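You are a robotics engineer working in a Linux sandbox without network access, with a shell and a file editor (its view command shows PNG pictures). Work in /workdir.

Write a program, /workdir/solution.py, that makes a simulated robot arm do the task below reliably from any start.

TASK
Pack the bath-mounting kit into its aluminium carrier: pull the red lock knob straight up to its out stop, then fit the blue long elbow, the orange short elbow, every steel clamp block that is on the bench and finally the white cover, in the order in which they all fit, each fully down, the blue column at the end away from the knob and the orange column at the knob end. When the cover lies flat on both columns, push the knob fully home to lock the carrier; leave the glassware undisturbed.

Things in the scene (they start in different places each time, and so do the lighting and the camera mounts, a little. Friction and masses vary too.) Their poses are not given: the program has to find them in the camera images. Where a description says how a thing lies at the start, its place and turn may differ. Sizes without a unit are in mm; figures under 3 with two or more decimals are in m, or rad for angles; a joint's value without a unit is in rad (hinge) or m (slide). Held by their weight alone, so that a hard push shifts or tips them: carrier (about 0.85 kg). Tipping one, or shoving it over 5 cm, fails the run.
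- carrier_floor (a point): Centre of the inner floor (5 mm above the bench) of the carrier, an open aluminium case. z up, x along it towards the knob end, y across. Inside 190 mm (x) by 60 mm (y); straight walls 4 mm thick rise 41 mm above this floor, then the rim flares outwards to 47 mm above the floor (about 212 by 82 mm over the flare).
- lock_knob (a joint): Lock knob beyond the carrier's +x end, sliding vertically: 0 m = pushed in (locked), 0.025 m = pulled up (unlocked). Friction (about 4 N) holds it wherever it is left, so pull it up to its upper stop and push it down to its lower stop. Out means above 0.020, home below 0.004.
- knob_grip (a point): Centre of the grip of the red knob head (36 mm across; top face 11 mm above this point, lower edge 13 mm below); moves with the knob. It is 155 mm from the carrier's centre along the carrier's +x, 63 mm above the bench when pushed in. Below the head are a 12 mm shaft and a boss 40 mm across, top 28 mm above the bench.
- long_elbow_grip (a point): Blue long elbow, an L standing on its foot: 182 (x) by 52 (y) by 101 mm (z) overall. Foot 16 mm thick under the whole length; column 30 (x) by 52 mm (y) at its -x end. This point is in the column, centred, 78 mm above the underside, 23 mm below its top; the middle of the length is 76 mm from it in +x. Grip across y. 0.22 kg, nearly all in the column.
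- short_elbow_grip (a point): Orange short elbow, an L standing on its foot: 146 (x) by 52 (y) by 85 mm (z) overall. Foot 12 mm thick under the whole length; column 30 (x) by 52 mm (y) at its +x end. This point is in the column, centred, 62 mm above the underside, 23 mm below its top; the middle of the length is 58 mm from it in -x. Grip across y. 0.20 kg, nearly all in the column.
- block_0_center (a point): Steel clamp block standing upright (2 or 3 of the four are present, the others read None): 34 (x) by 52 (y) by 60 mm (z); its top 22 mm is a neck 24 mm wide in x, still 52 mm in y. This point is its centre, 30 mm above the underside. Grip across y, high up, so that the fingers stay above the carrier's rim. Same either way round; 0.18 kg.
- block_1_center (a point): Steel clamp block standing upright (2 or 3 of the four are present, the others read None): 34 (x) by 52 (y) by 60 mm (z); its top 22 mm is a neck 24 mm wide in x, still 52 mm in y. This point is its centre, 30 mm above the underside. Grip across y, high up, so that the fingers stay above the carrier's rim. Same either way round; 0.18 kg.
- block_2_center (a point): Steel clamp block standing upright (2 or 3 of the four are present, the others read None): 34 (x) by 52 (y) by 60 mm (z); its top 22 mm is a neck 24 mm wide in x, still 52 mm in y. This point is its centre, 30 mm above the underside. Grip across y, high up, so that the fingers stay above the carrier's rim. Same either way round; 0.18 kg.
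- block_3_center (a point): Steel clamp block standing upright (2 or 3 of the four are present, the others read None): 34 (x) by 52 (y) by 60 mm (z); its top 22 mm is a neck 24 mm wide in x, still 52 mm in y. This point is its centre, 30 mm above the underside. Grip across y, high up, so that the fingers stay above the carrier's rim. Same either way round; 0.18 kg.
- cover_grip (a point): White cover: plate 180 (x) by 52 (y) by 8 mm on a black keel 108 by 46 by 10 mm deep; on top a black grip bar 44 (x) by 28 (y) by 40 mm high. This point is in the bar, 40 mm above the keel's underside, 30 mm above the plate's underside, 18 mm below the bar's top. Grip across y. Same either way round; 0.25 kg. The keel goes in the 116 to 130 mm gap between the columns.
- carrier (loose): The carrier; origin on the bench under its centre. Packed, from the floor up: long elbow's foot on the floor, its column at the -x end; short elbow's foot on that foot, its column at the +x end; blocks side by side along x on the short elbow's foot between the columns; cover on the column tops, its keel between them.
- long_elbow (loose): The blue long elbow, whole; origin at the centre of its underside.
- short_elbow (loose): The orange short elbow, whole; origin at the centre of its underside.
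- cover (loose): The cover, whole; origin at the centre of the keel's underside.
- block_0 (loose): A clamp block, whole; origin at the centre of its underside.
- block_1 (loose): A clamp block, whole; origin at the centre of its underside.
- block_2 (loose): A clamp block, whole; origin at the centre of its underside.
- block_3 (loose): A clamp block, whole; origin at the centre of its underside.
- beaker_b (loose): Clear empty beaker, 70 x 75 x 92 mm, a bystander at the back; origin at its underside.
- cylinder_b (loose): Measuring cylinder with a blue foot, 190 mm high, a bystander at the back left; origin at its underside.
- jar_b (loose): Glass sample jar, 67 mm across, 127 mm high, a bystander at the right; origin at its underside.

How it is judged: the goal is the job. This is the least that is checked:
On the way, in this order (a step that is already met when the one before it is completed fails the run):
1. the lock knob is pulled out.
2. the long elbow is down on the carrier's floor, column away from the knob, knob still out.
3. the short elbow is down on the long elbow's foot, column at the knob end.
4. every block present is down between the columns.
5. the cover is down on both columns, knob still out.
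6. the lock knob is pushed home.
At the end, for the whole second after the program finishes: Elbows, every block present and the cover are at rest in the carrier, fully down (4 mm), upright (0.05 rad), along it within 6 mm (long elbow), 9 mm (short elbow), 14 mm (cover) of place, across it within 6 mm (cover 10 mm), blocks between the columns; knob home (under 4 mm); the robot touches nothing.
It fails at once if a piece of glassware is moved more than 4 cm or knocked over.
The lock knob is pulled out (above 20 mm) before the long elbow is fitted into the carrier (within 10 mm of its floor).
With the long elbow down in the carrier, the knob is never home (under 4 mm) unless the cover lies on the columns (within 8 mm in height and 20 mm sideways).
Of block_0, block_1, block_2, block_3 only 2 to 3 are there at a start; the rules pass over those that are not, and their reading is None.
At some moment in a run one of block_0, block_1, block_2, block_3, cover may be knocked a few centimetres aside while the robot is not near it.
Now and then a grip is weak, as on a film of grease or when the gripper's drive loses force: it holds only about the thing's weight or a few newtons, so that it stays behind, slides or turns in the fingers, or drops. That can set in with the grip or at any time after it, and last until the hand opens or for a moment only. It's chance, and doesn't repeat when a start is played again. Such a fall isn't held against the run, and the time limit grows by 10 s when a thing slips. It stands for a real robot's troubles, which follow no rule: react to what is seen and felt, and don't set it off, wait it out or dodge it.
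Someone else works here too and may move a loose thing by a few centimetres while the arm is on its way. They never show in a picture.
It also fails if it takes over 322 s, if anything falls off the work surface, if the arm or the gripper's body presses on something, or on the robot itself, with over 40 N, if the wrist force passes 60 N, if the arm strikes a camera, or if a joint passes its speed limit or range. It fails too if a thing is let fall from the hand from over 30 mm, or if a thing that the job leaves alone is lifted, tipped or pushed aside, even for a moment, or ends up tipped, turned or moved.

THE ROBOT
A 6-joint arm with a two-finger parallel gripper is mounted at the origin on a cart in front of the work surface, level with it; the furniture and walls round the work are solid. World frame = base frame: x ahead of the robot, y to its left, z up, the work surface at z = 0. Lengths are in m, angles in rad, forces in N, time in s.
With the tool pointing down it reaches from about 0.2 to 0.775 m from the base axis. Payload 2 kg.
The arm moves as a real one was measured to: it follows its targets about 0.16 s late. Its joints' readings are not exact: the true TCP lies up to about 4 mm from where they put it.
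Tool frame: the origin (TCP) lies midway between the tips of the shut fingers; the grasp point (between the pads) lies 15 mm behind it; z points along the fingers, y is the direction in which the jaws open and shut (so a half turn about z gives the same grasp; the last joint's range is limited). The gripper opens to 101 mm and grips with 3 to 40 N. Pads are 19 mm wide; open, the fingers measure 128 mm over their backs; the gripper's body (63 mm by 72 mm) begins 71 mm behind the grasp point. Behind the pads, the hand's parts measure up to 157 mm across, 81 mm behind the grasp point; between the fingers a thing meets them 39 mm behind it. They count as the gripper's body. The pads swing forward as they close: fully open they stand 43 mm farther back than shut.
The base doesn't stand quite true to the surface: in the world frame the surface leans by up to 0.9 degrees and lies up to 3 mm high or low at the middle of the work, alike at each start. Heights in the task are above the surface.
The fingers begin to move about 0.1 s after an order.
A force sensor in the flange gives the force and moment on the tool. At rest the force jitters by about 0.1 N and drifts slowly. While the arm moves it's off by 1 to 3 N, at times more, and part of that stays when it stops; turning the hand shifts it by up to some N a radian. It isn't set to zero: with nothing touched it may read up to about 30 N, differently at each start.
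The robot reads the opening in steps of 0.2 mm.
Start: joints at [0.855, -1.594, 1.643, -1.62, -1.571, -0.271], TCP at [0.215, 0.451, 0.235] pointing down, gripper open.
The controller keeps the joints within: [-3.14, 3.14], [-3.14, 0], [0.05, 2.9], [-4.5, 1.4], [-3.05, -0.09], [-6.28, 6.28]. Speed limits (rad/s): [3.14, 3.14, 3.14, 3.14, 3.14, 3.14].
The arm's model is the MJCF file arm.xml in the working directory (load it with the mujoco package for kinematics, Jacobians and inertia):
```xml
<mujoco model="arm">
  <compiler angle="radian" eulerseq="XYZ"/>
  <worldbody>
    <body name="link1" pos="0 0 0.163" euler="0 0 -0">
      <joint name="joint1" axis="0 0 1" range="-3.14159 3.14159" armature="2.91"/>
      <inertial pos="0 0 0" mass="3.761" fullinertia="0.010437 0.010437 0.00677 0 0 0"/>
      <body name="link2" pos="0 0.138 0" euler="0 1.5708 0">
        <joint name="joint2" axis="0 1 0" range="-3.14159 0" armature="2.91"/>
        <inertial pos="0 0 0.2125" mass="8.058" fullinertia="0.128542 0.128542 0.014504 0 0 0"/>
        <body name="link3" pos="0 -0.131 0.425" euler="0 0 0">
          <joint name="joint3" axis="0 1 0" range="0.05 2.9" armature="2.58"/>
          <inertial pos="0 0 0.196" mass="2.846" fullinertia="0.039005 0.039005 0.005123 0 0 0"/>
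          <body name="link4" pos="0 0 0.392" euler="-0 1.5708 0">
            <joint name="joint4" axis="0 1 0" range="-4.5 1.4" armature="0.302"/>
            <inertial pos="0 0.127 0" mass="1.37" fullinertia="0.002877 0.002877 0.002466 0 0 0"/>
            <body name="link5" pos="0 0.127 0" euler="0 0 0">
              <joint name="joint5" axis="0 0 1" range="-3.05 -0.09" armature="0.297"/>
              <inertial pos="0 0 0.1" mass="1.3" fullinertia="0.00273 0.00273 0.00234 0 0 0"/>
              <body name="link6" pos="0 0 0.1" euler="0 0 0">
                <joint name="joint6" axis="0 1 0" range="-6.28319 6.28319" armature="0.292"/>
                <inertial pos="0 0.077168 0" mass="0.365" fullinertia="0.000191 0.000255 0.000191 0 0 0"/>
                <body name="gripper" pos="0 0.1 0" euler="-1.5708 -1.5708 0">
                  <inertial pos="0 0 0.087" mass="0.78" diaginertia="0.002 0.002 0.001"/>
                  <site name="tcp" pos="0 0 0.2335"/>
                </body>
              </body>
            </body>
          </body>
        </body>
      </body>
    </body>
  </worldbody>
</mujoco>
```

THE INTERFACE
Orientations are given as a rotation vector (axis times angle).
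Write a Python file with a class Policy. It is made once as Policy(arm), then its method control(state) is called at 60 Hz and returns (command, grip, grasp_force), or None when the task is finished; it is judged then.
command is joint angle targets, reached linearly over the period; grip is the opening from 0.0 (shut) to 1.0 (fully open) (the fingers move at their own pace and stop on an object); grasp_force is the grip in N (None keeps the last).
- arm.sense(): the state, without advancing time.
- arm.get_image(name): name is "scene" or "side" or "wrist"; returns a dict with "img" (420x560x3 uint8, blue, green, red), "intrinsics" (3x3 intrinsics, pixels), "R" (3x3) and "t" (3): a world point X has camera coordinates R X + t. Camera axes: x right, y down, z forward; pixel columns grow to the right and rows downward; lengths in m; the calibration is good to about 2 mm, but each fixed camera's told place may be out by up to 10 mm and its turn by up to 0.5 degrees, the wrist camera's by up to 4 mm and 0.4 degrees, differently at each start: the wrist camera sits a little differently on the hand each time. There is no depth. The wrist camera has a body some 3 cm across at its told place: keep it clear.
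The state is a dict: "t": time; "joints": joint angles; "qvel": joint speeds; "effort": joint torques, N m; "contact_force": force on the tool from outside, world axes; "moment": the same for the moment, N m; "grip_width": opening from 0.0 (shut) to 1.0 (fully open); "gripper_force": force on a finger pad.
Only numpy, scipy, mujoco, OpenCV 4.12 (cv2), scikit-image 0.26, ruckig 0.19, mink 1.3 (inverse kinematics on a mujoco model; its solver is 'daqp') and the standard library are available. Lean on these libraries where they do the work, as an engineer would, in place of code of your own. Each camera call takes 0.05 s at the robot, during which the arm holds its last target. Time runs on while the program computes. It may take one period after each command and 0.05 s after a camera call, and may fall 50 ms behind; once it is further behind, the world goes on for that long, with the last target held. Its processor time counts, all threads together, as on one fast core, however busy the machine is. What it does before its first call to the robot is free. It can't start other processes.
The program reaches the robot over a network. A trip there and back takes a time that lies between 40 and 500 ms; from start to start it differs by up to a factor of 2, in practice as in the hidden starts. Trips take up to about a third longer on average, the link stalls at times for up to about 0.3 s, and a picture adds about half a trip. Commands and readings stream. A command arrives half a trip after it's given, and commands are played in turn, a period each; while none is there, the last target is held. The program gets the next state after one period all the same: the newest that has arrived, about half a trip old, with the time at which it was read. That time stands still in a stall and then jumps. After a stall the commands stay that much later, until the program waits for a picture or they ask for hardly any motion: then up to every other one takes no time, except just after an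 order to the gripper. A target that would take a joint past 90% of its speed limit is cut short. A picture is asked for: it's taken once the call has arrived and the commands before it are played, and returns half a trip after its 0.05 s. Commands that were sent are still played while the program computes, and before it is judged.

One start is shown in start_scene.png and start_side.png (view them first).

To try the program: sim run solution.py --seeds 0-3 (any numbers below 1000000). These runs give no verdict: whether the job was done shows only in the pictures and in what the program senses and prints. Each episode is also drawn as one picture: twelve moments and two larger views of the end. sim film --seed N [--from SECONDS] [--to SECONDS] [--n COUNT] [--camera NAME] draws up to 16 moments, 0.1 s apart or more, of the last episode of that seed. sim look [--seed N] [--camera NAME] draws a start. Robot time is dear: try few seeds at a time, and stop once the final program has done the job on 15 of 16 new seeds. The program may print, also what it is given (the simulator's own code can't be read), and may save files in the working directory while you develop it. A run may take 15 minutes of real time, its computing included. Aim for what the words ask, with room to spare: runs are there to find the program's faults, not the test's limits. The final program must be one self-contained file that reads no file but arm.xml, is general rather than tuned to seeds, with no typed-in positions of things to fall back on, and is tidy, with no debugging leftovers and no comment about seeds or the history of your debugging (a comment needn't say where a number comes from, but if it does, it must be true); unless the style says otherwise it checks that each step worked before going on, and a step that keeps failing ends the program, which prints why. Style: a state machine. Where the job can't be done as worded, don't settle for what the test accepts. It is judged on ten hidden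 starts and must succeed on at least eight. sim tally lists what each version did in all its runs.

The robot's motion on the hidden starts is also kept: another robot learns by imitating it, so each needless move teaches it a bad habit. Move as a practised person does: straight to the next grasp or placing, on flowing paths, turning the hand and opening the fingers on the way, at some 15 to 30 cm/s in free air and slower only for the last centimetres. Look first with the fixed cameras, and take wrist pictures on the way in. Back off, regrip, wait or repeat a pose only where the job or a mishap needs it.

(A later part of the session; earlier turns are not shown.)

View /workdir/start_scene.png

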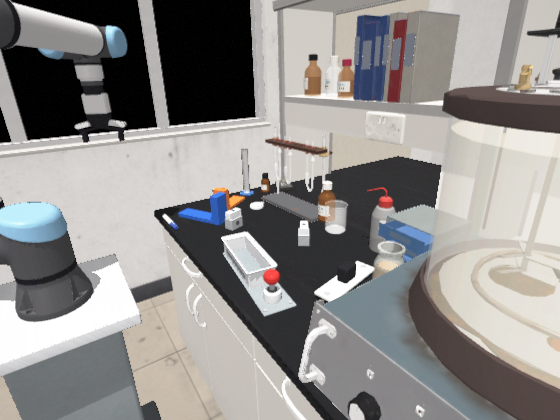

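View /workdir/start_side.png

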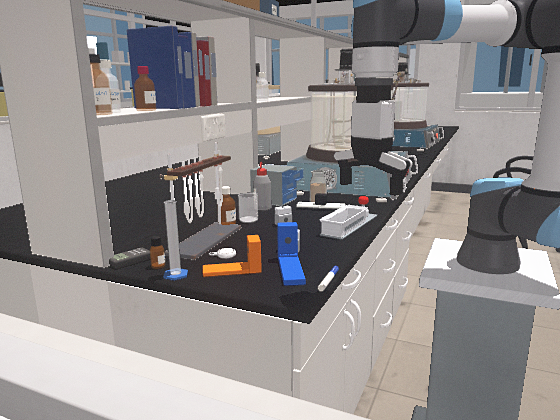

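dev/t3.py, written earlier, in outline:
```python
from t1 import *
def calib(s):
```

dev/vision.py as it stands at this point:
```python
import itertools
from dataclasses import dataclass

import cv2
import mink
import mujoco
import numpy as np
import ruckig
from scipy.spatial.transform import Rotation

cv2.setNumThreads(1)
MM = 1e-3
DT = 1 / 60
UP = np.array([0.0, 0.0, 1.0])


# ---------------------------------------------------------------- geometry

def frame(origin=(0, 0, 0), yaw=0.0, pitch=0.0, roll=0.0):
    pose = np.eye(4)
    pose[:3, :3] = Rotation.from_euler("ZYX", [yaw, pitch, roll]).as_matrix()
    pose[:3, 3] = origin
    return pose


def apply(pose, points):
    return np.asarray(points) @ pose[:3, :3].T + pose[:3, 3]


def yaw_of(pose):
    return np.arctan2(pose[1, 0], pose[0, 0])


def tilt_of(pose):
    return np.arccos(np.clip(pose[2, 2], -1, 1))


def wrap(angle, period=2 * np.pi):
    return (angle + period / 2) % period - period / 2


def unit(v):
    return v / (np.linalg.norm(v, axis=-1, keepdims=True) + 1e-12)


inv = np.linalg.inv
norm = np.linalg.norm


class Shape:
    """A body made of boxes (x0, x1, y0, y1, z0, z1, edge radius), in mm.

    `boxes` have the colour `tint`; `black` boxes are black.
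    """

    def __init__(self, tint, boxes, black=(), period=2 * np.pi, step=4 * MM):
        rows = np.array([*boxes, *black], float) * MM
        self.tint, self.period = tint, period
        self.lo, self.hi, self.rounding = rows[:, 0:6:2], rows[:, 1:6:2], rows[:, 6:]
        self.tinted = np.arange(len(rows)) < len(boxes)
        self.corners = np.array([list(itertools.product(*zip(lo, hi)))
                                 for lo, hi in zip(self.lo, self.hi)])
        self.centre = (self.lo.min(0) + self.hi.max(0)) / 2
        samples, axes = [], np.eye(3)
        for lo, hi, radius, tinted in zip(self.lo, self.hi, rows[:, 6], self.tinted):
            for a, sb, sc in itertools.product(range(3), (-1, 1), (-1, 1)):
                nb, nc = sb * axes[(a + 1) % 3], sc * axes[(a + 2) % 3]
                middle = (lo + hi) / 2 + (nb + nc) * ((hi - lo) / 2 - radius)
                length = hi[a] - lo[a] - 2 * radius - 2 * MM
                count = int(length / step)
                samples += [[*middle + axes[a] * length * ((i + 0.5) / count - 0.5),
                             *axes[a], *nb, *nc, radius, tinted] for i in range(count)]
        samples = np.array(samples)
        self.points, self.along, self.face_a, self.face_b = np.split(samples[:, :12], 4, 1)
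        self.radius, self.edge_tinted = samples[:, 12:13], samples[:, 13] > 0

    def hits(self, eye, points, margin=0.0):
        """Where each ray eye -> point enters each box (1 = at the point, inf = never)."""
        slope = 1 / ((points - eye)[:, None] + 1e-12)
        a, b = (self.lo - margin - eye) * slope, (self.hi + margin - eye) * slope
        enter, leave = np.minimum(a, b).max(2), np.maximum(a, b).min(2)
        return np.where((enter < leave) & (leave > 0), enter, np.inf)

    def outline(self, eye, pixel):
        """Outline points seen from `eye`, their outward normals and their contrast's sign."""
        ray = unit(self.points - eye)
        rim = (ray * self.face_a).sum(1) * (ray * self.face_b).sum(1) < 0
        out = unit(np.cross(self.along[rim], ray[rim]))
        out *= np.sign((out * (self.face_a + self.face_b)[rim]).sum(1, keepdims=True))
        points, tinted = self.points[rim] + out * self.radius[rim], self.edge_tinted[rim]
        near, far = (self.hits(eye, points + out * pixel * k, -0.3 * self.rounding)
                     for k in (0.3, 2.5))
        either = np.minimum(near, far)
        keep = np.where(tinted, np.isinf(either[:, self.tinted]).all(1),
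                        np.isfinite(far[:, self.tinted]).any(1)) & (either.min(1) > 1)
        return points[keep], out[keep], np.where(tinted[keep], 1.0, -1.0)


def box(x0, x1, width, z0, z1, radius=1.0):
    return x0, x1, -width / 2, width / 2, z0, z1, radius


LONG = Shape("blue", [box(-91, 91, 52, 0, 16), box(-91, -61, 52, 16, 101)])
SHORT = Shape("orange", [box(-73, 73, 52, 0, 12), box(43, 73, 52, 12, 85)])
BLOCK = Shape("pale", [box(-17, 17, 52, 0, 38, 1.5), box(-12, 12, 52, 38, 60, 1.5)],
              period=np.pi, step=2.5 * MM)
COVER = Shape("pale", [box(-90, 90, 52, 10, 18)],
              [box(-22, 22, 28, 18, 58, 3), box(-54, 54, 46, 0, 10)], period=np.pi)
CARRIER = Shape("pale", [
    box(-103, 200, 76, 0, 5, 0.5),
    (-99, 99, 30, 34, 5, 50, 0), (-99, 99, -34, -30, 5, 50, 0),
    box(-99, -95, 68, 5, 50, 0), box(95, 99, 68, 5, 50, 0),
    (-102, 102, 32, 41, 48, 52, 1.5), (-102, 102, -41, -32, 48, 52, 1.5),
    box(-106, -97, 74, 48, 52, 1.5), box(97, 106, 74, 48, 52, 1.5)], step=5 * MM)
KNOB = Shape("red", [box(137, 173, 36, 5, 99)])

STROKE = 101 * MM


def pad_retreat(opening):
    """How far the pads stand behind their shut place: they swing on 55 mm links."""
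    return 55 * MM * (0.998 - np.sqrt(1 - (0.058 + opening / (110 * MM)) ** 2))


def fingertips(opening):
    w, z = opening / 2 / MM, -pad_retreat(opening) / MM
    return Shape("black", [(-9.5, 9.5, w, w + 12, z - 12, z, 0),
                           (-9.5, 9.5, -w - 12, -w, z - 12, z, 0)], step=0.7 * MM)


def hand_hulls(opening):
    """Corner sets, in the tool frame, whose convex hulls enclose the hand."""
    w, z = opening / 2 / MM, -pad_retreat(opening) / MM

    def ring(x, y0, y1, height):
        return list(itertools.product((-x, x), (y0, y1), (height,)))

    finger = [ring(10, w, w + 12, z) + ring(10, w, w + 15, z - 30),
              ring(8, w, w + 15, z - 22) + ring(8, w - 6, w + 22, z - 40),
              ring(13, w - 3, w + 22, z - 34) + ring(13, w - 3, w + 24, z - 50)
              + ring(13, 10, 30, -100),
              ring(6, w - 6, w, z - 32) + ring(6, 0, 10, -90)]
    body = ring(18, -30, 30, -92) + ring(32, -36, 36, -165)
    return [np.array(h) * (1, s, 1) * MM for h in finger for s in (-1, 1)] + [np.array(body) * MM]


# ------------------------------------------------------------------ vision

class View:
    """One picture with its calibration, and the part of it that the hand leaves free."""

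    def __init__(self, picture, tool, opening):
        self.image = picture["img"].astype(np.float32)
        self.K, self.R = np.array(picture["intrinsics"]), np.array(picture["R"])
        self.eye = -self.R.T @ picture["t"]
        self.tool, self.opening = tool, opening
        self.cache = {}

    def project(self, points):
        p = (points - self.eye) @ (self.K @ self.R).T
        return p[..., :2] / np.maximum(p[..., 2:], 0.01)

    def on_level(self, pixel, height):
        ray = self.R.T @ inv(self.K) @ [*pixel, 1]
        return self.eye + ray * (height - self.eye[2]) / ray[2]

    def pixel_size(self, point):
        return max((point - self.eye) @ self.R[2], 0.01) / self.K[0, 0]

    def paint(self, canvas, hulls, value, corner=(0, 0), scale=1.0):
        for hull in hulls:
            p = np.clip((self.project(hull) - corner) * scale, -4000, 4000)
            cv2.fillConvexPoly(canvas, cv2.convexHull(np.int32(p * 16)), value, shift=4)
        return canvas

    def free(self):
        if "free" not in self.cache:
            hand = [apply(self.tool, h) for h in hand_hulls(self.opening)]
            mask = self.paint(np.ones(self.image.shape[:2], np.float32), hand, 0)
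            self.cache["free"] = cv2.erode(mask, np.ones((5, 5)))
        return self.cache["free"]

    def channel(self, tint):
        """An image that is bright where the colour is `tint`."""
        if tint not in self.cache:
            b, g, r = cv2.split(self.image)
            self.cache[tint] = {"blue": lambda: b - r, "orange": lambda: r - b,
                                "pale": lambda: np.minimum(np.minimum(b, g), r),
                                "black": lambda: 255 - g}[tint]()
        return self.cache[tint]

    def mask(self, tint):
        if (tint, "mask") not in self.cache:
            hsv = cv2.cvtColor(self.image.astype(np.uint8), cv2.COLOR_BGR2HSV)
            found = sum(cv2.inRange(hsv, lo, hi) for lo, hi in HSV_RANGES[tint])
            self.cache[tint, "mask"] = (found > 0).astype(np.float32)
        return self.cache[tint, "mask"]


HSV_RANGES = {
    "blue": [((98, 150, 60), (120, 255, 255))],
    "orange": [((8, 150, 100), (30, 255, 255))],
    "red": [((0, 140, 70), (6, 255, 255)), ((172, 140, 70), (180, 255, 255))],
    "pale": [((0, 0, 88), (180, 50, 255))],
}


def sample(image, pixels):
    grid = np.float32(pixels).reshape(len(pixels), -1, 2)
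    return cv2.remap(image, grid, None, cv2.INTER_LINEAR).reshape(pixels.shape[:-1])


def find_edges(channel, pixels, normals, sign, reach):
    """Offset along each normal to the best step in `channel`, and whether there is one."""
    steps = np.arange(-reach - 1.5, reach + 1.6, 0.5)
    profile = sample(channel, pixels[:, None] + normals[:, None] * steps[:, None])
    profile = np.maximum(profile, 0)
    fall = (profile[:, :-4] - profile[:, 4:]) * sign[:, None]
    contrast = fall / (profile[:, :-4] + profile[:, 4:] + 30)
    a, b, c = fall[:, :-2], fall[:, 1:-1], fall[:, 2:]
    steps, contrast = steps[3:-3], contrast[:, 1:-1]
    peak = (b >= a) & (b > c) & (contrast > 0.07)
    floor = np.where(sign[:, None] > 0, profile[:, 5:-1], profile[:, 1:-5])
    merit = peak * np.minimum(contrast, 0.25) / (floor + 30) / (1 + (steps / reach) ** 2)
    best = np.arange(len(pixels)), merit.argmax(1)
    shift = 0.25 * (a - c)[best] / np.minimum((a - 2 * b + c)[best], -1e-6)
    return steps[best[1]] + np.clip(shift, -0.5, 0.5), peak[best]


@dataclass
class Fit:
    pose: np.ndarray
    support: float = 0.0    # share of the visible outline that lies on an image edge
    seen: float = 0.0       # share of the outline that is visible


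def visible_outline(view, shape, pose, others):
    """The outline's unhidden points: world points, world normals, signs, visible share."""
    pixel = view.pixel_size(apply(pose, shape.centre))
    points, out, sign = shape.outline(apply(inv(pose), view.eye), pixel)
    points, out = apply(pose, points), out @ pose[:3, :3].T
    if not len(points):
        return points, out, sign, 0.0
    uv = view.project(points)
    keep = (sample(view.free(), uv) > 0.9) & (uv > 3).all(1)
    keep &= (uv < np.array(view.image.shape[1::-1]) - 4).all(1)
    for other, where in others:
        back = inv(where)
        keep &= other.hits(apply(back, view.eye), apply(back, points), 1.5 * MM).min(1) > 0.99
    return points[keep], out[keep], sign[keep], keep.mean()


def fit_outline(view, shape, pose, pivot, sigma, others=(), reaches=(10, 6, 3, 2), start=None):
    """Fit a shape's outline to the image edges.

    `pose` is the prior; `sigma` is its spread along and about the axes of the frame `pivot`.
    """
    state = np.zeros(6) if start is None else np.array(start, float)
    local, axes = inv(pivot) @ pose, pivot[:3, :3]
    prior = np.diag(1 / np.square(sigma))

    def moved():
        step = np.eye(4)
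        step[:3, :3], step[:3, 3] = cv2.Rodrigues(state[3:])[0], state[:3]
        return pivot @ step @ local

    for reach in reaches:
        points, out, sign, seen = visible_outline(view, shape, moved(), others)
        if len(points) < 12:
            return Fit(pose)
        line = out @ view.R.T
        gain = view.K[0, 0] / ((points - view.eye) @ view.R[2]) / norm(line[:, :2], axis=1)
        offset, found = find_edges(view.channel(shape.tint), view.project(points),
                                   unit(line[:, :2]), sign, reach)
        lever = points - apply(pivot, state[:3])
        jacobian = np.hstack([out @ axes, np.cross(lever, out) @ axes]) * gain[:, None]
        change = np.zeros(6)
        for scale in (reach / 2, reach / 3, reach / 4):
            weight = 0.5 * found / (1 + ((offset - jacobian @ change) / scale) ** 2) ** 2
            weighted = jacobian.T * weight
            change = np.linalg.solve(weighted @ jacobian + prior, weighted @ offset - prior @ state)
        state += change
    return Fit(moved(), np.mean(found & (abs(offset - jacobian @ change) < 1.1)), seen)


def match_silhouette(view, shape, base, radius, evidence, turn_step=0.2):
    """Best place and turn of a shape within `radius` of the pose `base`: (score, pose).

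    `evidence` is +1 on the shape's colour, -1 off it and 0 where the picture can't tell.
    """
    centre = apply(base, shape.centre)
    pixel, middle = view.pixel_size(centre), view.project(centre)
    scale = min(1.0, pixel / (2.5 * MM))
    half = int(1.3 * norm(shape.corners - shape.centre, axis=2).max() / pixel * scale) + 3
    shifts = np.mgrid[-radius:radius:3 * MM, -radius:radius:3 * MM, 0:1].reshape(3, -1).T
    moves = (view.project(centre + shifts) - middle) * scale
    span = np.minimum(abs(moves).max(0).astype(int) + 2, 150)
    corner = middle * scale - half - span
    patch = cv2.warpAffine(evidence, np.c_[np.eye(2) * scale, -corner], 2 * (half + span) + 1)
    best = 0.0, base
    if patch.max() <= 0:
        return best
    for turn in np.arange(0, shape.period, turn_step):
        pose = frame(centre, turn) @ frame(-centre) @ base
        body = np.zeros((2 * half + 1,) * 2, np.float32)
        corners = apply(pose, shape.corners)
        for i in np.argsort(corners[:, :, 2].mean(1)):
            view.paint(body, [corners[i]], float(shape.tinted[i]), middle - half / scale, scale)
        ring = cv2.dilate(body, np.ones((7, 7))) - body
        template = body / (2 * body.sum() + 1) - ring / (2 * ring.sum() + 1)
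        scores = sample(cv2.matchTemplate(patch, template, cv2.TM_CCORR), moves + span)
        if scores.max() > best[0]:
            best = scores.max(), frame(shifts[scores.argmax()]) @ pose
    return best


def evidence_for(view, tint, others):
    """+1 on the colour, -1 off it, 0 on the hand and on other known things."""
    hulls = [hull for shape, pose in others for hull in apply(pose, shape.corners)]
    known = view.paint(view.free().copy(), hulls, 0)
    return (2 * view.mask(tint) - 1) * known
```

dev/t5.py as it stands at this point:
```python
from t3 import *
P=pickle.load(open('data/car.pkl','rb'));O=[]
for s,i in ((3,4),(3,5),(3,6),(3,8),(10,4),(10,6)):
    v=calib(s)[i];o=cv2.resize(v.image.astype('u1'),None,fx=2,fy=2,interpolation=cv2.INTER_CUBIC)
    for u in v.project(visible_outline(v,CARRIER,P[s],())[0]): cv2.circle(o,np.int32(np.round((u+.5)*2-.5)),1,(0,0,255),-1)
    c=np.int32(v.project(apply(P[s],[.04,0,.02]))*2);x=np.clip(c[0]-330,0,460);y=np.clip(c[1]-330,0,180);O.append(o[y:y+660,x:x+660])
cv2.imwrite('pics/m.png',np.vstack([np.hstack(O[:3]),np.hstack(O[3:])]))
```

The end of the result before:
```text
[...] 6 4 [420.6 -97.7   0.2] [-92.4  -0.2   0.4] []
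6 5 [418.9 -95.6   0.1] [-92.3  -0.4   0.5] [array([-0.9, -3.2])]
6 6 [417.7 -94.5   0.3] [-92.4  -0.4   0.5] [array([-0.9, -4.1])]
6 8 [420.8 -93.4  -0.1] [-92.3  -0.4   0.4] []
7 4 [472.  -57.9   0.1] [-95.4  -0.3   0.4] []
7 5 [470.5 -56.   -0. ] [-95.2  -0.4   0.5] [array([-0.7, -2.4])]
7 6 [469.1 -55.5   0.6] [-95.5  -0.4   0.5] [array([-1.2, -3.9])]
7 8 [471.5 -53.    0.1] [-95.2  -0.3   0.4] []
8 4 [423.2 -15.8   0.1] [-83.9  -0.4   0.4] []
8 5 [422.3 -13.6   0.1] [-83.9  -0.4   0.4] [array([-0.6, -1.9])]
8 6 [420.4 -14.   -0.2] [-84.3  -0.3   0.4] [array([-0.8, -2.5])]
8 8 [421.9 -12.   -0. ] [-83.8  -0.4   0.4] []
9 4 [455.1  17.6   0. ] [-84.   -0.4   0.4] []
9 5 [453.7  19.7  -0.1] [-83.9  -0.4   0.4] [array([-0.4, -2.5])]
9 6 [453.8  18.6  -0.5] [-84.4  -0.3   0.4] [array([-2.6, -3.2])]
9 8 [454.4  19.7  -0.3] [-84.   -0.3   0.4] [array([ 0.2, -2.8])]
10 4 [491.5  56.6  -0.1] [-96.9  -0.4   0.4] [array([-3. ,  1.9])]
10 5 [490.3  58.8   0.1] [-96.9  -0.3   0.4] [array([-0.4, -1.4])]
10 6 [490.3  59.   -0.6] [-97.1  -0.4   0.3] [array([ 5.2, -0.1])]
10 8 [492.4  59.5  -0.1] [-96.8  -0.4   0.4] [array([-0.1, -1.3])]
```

```bash
cd /workdir; cat > dev/t7.py <<'E'
from t3 import *
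np.set_printoptions(precision=2)
res=pickle.load(open('data/res.pkl','rb'));P0=pickle.load(open('data/car.pkl','rb'));SH=dict(L=LONG,S=SHORT,V=COVER,B=BLOCK,C=CARRIER)
NG=13;H=np.zeros((NG,NG));b=np.zeros(NG);keep=[]
for s in range(3,11):
    V=calib(s);_,M,im=load(s);objs=[('C',P0[s])]
    print(V[3].K[[0,0,1],[0,2,2]])
    for n,i,T,sc,su,se,_ in res[s]:
        if n!='C' and sc>.76 and su>.88 and se>.8 and all(norm(T[:3,3]-o[:3,3])>.05 for _,o in objs) and (s,n)!=(3,'L'): objs.append((n,T))
    n_=NG+6+36+6*len(objs);J=[];r=[]
    for k,(n,T) in enumerate(objs):
        for i in (3,4,5,6,8):
            v=V[i];oth=[(KNOB,P0[s])]+[(SH[a],o) for a,o in objs if o is not T]
            f=fit_outline(v,SH[n],T,frame(apply(T,SH[n].centre)),[.005,.005,.004,.01,.01,.03],oth)
            if f.support<.85 or f.seen<.4: continue
            p,o,sg,_=visible_outline(v,SH[n],f.pose,oth);line=o@v.R.T;nn=unit(line[:,:2]);gain=v.K[0,0]/((p-v.eye)@v.R[2])/norm(line[:,:2],axis=1)
            off,fd=find_edges(v.channel(SH[n].tint),v.project(p),nn,sg,2);w=fd*(abs(off)<1.5)*(sg>0)
            l=apply(inv(f.pose),p);p0=apply(T,l);off=off+((v.project(p)-v.project(p0))*nn).sum(1);l/=MM
            A=np.zeros((len(p),n_))
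            if n=='C':
                ol=o@T[:3,:3];pl=l[:,2]<6;rim=l[:,2]>47.9;end=abs(ol[:,0])>abs(ol[:,1])
                A[:,:6]=np.c_[pl*end*(l[:,0]<0)*ol[:,0],pl*end*(l[:,0]>0)*ol[:,0],pl*~end*np.sign(l[:,1])*ol[:,1],rim*end*np.sign(l[:,0])*ol[:,0],rim*~end*np.sign(l[:,1])*ol[:,1],rim*ol[:,2]]*gain[:,None]
            u=v.project(p)-v.K[:2,2];A[:,6]=(u*nn).sum(1);A[:,7]=A[:,6]*(u**2).sum(1)/320**2;A[:,8+'LSVBC'.index(n)]=gain*(n!='C')
            A[:,NG:NG+3]=-(o@v.tool[:3,:3])*gain[:,None];A[:,NG+3:NG+6]=-(np.cross(p-apply(v.tool,[0,0,-.043]),o)@v.tool[:3,:3])*gain[:,None]
            q=im[i][2]['joints'];fk(q)
            for j in range(6): A[:,NG+6+j]=-(np.cross(d.xaxis[j],p-d.xanchor[j])*o).sum(1)*gain
            A[:,NG+12]=A[:,6];A[:,NG+13]=A[:,7]
            A[:,NG+42+6*k:NG+48+6*k]=np.c_[o,np.cross(p-T[:3,3],o)]*gain[:,None]
            J.append(A*w[:,None]);r.append(off*w)
    J=np.vstack(J);r=np.concatenate(r);sig=np.r_[[1e9]*NG,[.0005]*3,[.004]*3,[.002]*6,.003,.01,[1]*28,[.05,.05,.05,.01,.01,.1]*len(objs)]
    Hs=J.T@J+np.diag(1/sig**2);bs=J.T@r;X=inv(Hs[NG:,NG:]);H+=Hs[:NG,:NG]-Hs[:NG,NG:]@X@Hs[NG:,:NG];b+=bs[:NG]-Hs[:NG,NG:]@X@bs[NG:];keep.append((s,Hs,bs,X,J,r,objs))
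g=np.linalg.solve(H+np.eye(NG)*100,b);print(g/MM,'\n',np.sqrt(np.diag(inv(H+np.eye(NG)*100)))/MM)
for s,Hs,bs,X,J,r,objs in keep:
    x=X@(bs[NG:]-Hs[NG:,:NG]@g);print(s,'%.2f'%np.std(r-J@np.r_[g,x]),x[:14]/MM,[(n,round(float(T[2,3]+x[44+6*k])/MM,1)) for k,(n,T) in enumerate(objs)])
E
python dev/t7.py
```

```text
[320.23 278.78 207.57]
[320.23 278.78 207.57]
[320.23 278.78 207.57]
[320.23 278.78 207.57]
[320.23 278.78 207.57]
[320.23 278.78 207.57]
[320.23 278.78 207.57]
[320.23 278.78 207.57]
[ 1.11 -3.02  0.39 -0.95 -0.84  0.26 -1.22 -0.18 -0.29 -0.17 -0.28 -0.34  0.  ] 
 [  0.16   0.25   0.06   0.12   0.06   0.26   1.55   3.83   0.04   0.08   0.05   0.03 100.  ]
3 0.29 [-0.41  0.62  0.   -2.27  2.3   4.67  0.01  0.12  1.21  0.05  0.22  1.21  2.34 -3.94] [('C', 4.7), ('S', -0.5), ('V', 0.8), ('B', -0.1), ('B', 6.5)]
4 0.27 [-0.3   0.4   0.    0.49  2.84  3.25 -0.    2.27  0.9  -1.1   3.12  0.65 -1.19 -3.34] [('C', 2.4), ('V', 0.3), ('L', 1.5), ('B', 4.0)]
5 0.34 [ 0.22 -0.01  0.    1.39  0.57 -1.56 -0.01  0.2  -2.    1.51  1.62 -0.46 -0.67 -4.52] [('C', 4.1), ('L', 3.0), ('B', 4.0), ('S', 2.9)]
6 0.28 [ 0.14 -0.42  0.   -3.94  3.08  3.    0.    0.89  0.07  0.05  3.27  0.57 -0.18  4.08] [('C', 3.7), ('L', 1.3), ('V', 1.4), ('B', 2.7), ('B', 3.9)]
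7 0.24 [ 0.11  0.24  0.    2.97  5.06  3.86  0.01  0.8   1.16  1.74  1.83  1.   -0.05  3.02] [('C', 2.7), ('S', -1.9), ('V', 0.3), ('B', 2.4), ('B', 5.0)]
8 0.30 [ 0.53  0.09  0.    2.63 -0.53 -0.08 -0.02  0.99 -0.19  0.08  4.6   0.05 -0.57  1.6 ] [('C', 5.2), ('L', -0.8), ('V', 2.6), ('B', 5.3), ('B', 3.1)]
9 0.24 [ 0.15  0.01  0.    1.84 -2.73 -0.58 -0.01  0.64  0.19  0.24  0.62 -0.14  0.08  1.45] [('C', 2.8), ('S', 1.7), ('B', 3.2)]
10 0.23 [-0.04  0.35  0.   -2.    1.13  2.43 -0.01  1.41  1.15  1.49  2.29  0.66  0.23  1.65] [('C', 1.7), ('L', 0.0), ('V', 0.7), ('B', 1.9), ('B', 3.7)]
```

```bash
cd /workdir; python - <<'E'
s=open('dev/vision.py').read()
a=s.index("CARRIER = Shape");b=s.index("KNOB = ")
s=s[:a]+'''CARRIER = Shape("pale", [
    box(-104.4, 197.3, 77.4, 0, 5, 0.5),
    (-99, 99, 30, 34, 5, 50, 0), (-99, 99, -34, -30, 5, 50, 0),
    box(-99, -95, 68, 5, 50, 0), box(95, 99, 68, 5, 50, 0),
    (-102, 102, 32, 40.4, 48.5, 52.5, 1.5), (-102, 102, -40.4, -32, 48.5, 52.5, 1.5),
    box(-105.4, -97, 74, 48.5, 52.5, 1.5), box(97, 105.4, 74, 48.5, 52.5, 1.5)])
'''+s[b:]
s=s.replace("points, tinted = self.points[rim] + out * self.radius[rim], self.edge_tinted[rim]","points = self.points[rim] + out * self.radius[rim]\n        tinted = self.edge_tinted[rim]")
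s=s.replace("return points[keep], out[keep], np.where(tinted","return (points - out * EDGE_INSET)[keep], out[keep], np.where(tinted")
s=s.replace("class Shape:","EDGE_INSET = 0.28 * MM    # outlines show this far inside the nominal size\n\n\nclass Shape:")
s=s.replace("def match_silhouette(view, shape, base, radius, evidence, turn_step=0.2):","def match_silhouette(view, shape, base, radius, evidence, turns):")
s=s.replace("for turn in np.arange(0, shape.period, turn_step):\n        pose = frame(centre, turn) @ frame(-centre) @ base","centred = frame(-centre) @ base\n    for turn in turns:\n        pose = frame(centre, turn) @ centred")
s+='''

def in_reach(point):
    """Whether a point lies where the hand can work, ahead of the robot."""
    point = np.asarray(point)
    return (norm(point[..., :2], axis=-1) < 0.775) & (point[..., 0] > 0.32)


def search(view, shape, others, rest=np.eye(4)):
    """Every place in a picture where the shape may lie like `rest`: [(score, pose)], best first."""
    evidence = evidence_for(view, shape.tint, others)
    cell = 0.05 if shape is BLOCK else 0.1
    centre = apply(rest, shape.centre)
    spots = view.on_level(np.argwhere(evidence[::2, ::2] > 0)[:, ::-1] * 2, centre[2])
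    cells, counts = np.unique(np.round(spots[in_reach(spots), :2] / cell), axis=0,
                              return_counts=True)
    turns = np.arange(0, shape.period if tilt_of(rest) < 0.1 else 2 * np.pi, np.pi / 10)
    found = []
    for xy, count in zip(cells * cell, counts):
        if count * (2 * view.pixel_size(np.r_[xy, centre[2]])) ** 2 < (15 * MM) ** 2:
            continue
        base = frame(np.r_[xy - centre[:2], 0]) @ rest
        found.append(match_silhouette(view, shape, base, 0.7 * cell, evidence, turns))
    fine = np.linspace(-0.24, 0.24, 7)
    return distinct([match_silhouette(view, shape, pose, 0.012, evidence, fine)
                     for score, pose in distinct(found)[:6] if score > 0.15])


def distinct(candidates):
    """The best of each cluster of (score, pose), best first."""
    kept = []
    for score, pose in sorted(candidates, key=lambda c: -c[0]):
        if in_reach(pose[:3, 3]) and all(distance(pose, p) > 0.04 for _, p in kept):
            kept.append((score, pose))
    return kept


def blobs(view, tint, height):
    """Patches of a colour, taken to be at `height`: [(point, width)], largest first."""
    mask = cv2.morphologyEx(np.uint8(view.mask(tint)), cv2.MORPH_OPEN, np.ones((3, 3)))
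    _, _, stats, centres = cv2.connectedComponentsWithStats(mask)
    points = view.on_level(centres[1:], height)
    return sorted(((p, np.sqrt(area * 4 / np.pi) * view.pixel_size(p))
                   for p, area in zip(points, stats[1:, cv2.CC_STAT_AREA]) if in_reach(p)),
                  key=lambda blob: -blob[1])
'''
s=s.replace('''        ray = self.R.T @ inv(self.K) @ [*pixel, 1]
        return self.eye + ray * (height - self.eye[2]) / ray[2]''','''        ray = np.insert(np.asarray(pixels, float), 2, 1, axis=-1) @ inv(self.K).T @ self.R
        return self.eye + ray * (height - self.eye[2]) / np.minimum(ray[..., 2:], -1e-3)''').replace("on_level(self, pixel,","on_level(self, pixels,")
s=s.replace('''def wrap(''','''def distance(a, b):
    return np.linalg.norm(a[:2, 3] - b[:2, 3])


def wrap(''')
s=s.replace('''    "pale": [((0, 0, 88)''','''    "beige": [((10, 45, 90), (24, 125, 255))],
    "pale": [((0, 0, 88)''')
s=s.replace("mask = cv2.morph","mask = cv2.morph")
open('dev/vision.py','w').write(s)
E
cat > dev/t8.py <<'E'
from t3 import *
P=pickle.load(open('data/car.pkl','rb'));O=[]
for s in range(3,11):
    V=calib(s);C=P[s].copy();C[2,3]=.003;print('seed',s)
    for v in V[:2]:
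        camT=np.eye(4);camT[:3,:3]=v.R.T;camT[:3,3]=v.eye
        f=fit_outline(v,CARRIER,C,camT,[.006]*3+[.005]*3,[(KNOB,C)],reaches=(10,6,4,3,2));c2=C@inv(f.pose)@camT;print(' cal %.2f'%f.support,(c2-camT)[:3,3]/MM,'red',[(p/MM,round(w/MM)) for p,w in blobs(v,'red',.063)],'beige',[(p[:2]/MM,round(w/MM)) for p,w in blobs(v,'beige',.04)][:3])
        v.R=c2[:3,:3].T;v.eye=c2[:3,3];oth=[(CARRIER,C),(KNOB,C)];o=cv2.resize(v.image.astype('u1'),None,fx=2,fy=2)
        for n,sh in dict(L=LONG,S=SHORT,V=COVER,B=BLOCK).items():
            t=time.time();r=search(v,sh,oth if n in 'VB' else []);t=time.time()-t
            print('  ',n,'%.2fs'%t,' | '.join('%.2f/%.2f (%d %d) %d'%(sc,fit_outline(v,sh,T,T,[.005,.005,.002,.005,.005,.2],oth,(3,2)).support,*T[:2,3]/MM,np.degrees(yaw_of(T))) for sc,T in r[:5 if n=='B' else 2]))
            for sc,T in r[:4 if n=='B' else 1]:
                if sc>(.55 if n=='B' else .4): draw(o,v,sh,T,(0,0,255) if n=='B' else (0,255,0),k=2);oth+=[(sh,T)]*(n!='B')
        O.append(o[340:660,280:860])
cv2.imwrite('pics/m.png',np.vstack([np.hstack(O[i:i+4]) for i in (0,4,8,12)]))
E
python dev/t8.py
```

View /workdir/pics/m.png

```text
seed 3
 cal 0.91 [ 1.6 -2.5  1.1] red [(array([ 552.8, -178.7,   63. ]), 34)] beige [(array([ 670., -367.]), 35)]
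   L 0.13s 0.90/1.00 (423 -238) 94 | 0.70/0.46 (471 -255) 53
   S 0.08s 0.82/1.00 (481 339) -108 | 0.55/0.57 (454 259) 72
   V 0.41s 0.83/1.00 (472 175) 49 | 0.46/0.31 (681 257) 63
   B 0.40s 0.55/0.99 (710 -99) -9 | 0.48/0.47 (719 163) 31 | 0.46/0.59 (766 -25) 53 | 0.45/0.48 (365 -490) 130 | 0.44/0.39 (440 -425) 121
 cal 0.87 [ 0.6 -0.4 -3.4] red [(array([ 574.7, -242.1,   63. ]), 34)] beige [(array([ 586.2, -376.5]), 20)]
   L 0.18s 0.86/0.99 (423 -256) 94 | 0.69/0.91 (451 -419) -76
   S 0.15s 0.87/1.00 (481 360) -108 | 0.68/0.65 (487 256) 117
   V 0.30s 0.53/1.00 (477 175) 44 | 0.49/0.42 (669 181) 103
   B 0.20s 0.64/1.00 (715 -123) 9 | 0.59/0.99 (683 104) 26 | 0.44/0.33 (748 148) 153 | 0.43/0.42 (733 -160) 117 | 0.35/0.19 (766 93) 49
seed 4
 cal 0.92 [ 3.8 -2.2 -1.7] red [(array([ 395.6, -138.9,   63. ]), 33)] beige [(array([ 604.7, -248.2]), 68)]
   L 0.11s 0.84/1.00 (554 96) 94 | 0.70/0.66 (599 77) 58
   S 0.07s 0.68/0.74 (554 -353) -54
   V 0.42s 0.61/0.98 (426 232) 81 | 0.35/0.43 (465 423) 0
   B 0.45s 0.89/0.99 (613 -66) 148 | 0.54/0.59 (757 24) 18 | 0.53/0.41 (715 -140) 80 | 0.45/0.45 (365 -493) 130 | 0.44/0.51 (751 98) 4
 cal 0.88 [0.3 0.  5.9] red [(array([ 393.6, -121.3,   63. ]), 33)] beige [(array([ 599.8, -249.1]), 63)]
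   L 0.19s 0.85/1.00 (550 90) 99 | 0.70/0.88 (590 -49) -67
   S 0.08s 0.83/1.00 (551 -377) -58 | 0.70/0.82 (599 -473) 108
   V 0.31s 0.74/1.00 (426 232) 80 | 0.48/0.53 (717 245) 9
   B 0.21s 0.65/0.62 (683 122) 116 | 0.41/0.48 (610 -276) 130 | 0.39/0.32 (757 115) 18 | 0.35/0.40 (642 360) 36
seed 5
 cal 0.98 [-1.  -1.8 -0.4] red [(array([ 421.8, -176.3,   63. ]), 34)] beige [(array([ 670.4, -354.5]), 62)]
   L 0.09s 0.74/0.75 (559 447) 67 | 0.69/0.63 (524 351) -108
   S 0.11s 0.58/0.75 (553 148) 162 | 0.49/0.46 (526 245) -112
   V 0.44s 0.72/1.00 (408 -325) 58 | 0.53/0.30 (614 -118) 49
   B 0.41s 0.88/1.00 (581 -158) 94 | 0.58/0.99 (577 54) 58 | 0.52/0.31 (642 -376) 40 | 0.48/0.31 (760 30) 13 | 0.45/0.49 (445 -426) 126
 cal 0.92 [0.7 0.7 1.2] red [(array([ 421.2, -183.9,   63. ]), 34)] beige [(array([ 629.2, -285.5]), 14)]
   L 0.14s 0.89/1.00 (536 341) -90 | 0.43/0.39 (524 481) 103
   S 0.10s 0.89/1.00 (553 147) 171 | 0.62/0.62 (529 77) 112
   V 0.26s 0.53/0.43 (629 -304) 112 | 0.51/0.98 (408 -350) 58
   B 0.19s 0.50/0.72 (592 31) 18 | 0.44/0.19 (763 125) 171 | 0.41/0.29 (369 -397) -13 | 0.40/0.45 (612 -12) 22 | 0.35/0.41 (363 -347) -13
seed 6
 cal 0.93 [-1.6 -2.5 -6.6] red [(array([ 421.4, -231.6,   63. ]), 35)] beige []
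   L 0.16s 0.81/0.96 (472 305) -76 | 0.71/0.77 (472 445) 72
   S 0.11s 0.89/1.00 (566 -256) -36 | 0.47/0.35 (636 -261) 40
   V 0.44s 0.57/0.95 (557 105) 53 | 0.42/0.31 (678 239) 53
   B 0.42s 0.80/0.98 (663 -126) 130 | 0.70/1.00 (645 -46) 0 | 0.57/0.94 (657 92) 157 | 0.44/0.43 (363 -493) 130 | 0.41/0.36 (715 169) 99
 cal 0.97 [ 1.9 -2.  -0.4] red [(array([ 415.6, -272.5,   63. ]), 35)] beige []
   L 0.17s 0.92/1.00 (469 330) -76 | 0.51/0.42 (518 354) -31
   S 0.08s 0.81/1.00 (569 -280) -40 | 0.71/0.66 (641 -377) 112
   V 0.28s 0.71/1.00 (554 90) 49 | 0.50/0.76 (617 181) 53
   B 0.22s 0.69/1.00 (660 95) 162 | 0.46/0.33 (757 128) 148 | 0.43/0.89 (648 -52) 0 | 0.42/0.50 (665 -167) 36 | 0.34/0.38 (689 40) 62
seed 7
 cal 0.96 [ 3.9 -1.4 -0.2] red [(array([ 455., -204.,   63.]), 33)] beige []
   L 0.11s 0.60/0.72 (441 -367) 53 | 0.32/0.11 (366 -455) -130
   S 0.07s 0.66/0.69 (636 348) -116 | 0.46/0.44 (593 262) 63
   V 0.43s 0.73/0.99 (460 217) 116 | 0.50/0.46 (744 -104) 44
   B 0.42s 0.87/0.99 (701 -143) 67 | 0.65/0.99 (636 30) 139 | 0.51/0.46 (757 18) 0 | 0.45/0.32 (754 83) 4 | 0.41/0.29 (725 157) 72
 cal 0.97 [-1.4 -2.5  0.9] red [(array([ 464.7, -218.8,   63. ]), 33)] beige []
   L 0.13s 0.76/1.00 (441 -410) 58 | 0.70/0.77 (417 -538) -76
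   S 0.10s 0.86/1.00 (566 311) 22 | 0.61/0.64 (645 287) 126
   V 0.32s 0.78/1.00 (457 220) 116 | 0.43/0.44 (669 -15) 121
   B 0.19s 0.70/1.00 (642 28) 126 | 0.55/0.48 (660 -397) 144 | 0.48/0.40 (366 -664) 4 | 0.41/0.89 (704 -160) 58
seed 8
 cal 0.93 [-4.1 -0.9 -0.2] red [(array([ 448. , -163.9,   63. ]), 33)] beige []
   L 0.08s 0.66/1.00 (438 230) 62 | 0.36/0.48 (408 87) -90
   S 0.10s 0.60/0.37 (535 -246) -130 | 0.51/0.91 (556 -298) 157
   V 0.41s 0.54/0.82 (575 126) 0 | 0.46/0.46 (741 -115) 144
   B 0.42s 0.64/1.00 (692 -79) 0 | 0.48/0.42 (740 175) 27 | 0.46/0.37 (754 81) 4 | 0.45/0.38 (365 -493) 130 | 0.44/0.77 (542 -1) 62
 cal 0.74 [ 4.   2.6 -3.7] red [(array([ 445.9, -222.3,   63. ]), 36)] beige []
   L 0.15s 0.74/0.99 (438 226) 63 | 0.49/0.77 (417 96) -76
   S 0.10s 0.63/0.73 (530 -353) 116 | 0.46/0.34 (521 -264) -98
   V 0.32s 0.81/1.00 (572 120) -4 | 0.55/0.52 (648 178) 85
   B 0.24s 0.82/1.00 (548 -1) 76 | 0.64/0.99 (554 -240) 40 | 0.52/1.00 (695 -102) 8 | 0.43/0.33 (751 154) 162
seed 9
 cal 1.00 [ 4.6 -1.  -4.2] red [(array([ 473.9, -116.5,   63. ]), 35)] beige [(array([ 654. , -338.6]), 46)]
   L 0.09s 0.68/0.54 (602 241) 63 | 0.47/0.41 (566 174) -121
   S 0.09s 0.69/0.62 (547 396) -112 | 0.68/0.96 (550 305) 108
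   V 0.44s 0.55/0.25 (568 -270) 49 | 0.53/0.57 (423 -401) 4
   B 0.43s 0.64/0.99 (563 -102) 0 | 0.64/0.46 (754 -143) 67 | 0.60/0.80 (621 6) 108 | 0.58/0.39 (363 -411) 94 | 0.55/0.36 (622 -370) 36
 cal 0.98 [-1.4 -3.   8.9] red [(array([458.5, -70.3,  63. ]), 31)] beige [(array([ 620.5, -352.3]), 48), (array([ 552.8, -208.1]), 13), (array([ 609.3, -247.8]), 12)]
   L 0.19s 0.84/0.99 (496 190) 170 | 0.69/0.69 (599 123) -62
   S 0.09s 0.90/1.00 (545 317) 108 | 0.49/0.48 (511 430) -76
   V 0.33s 0.70/1.00 (427 -435) -4 | 0.48/0.66 (518 -470) 134
   B 0.24s 0.62/1.00 (565 -128) 9 | 0.57/0.55 (615 -15) 31 | 0.49/0.48 (769 6) 31 | 0.43/0.14 (754 160) 4
seed 10
 cal 1.00 [-0.2 -2.2 -4.3] red [(array([485.3, -73.7,  63. ]), 32)] beige [(array([ 667.5, -348. ]), 59)]
   L 0.04s 0.26/0.31 (535 299) 72 | 0.23/0.20 (502 232) 67
   S 0.10s 0.70/0.77 (505 -353) 31 | 0.67/0.67 (599 -286) -139
   V 0.41s 0.67/0.92 (450 296) 85 | 0.42/0.43 (762 -63) 144
   B 0.41s 0.68/0.97 (674 -81) 62 | 0.54/1.00 (639 75) 53 | 0.48/0.51 (636 437) 63 | 0.46/0.47 (365 -490) 130 | 0.45/0.39 (748 101) 4
 cal 0.90 [-1.3 -4.   4.5] red [(array([467.8, -66.6,  63. ]), 33)] beige [(array([ 625.2, -361.5]), 73)]
   L 0.12s 0.72/1.00 (548 320) -94 | 0.38/0.30 (517 424) 135
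   S 0.09s 0.72/1.00 (502 -382) 26 | 0.54/0.38 (572 -423) 108
   V 0.34s 0.48/1.00 (448 302) 89 | 0.44/0.73 (665 26) 117
   B 0.25s 0.74/0.99 (642 72) 49 | 0.51/0.93 (675 -99) 58 | 0.44/0.41 (766 -19) 153 | 0.44/0.53 (363 -667) 18
```

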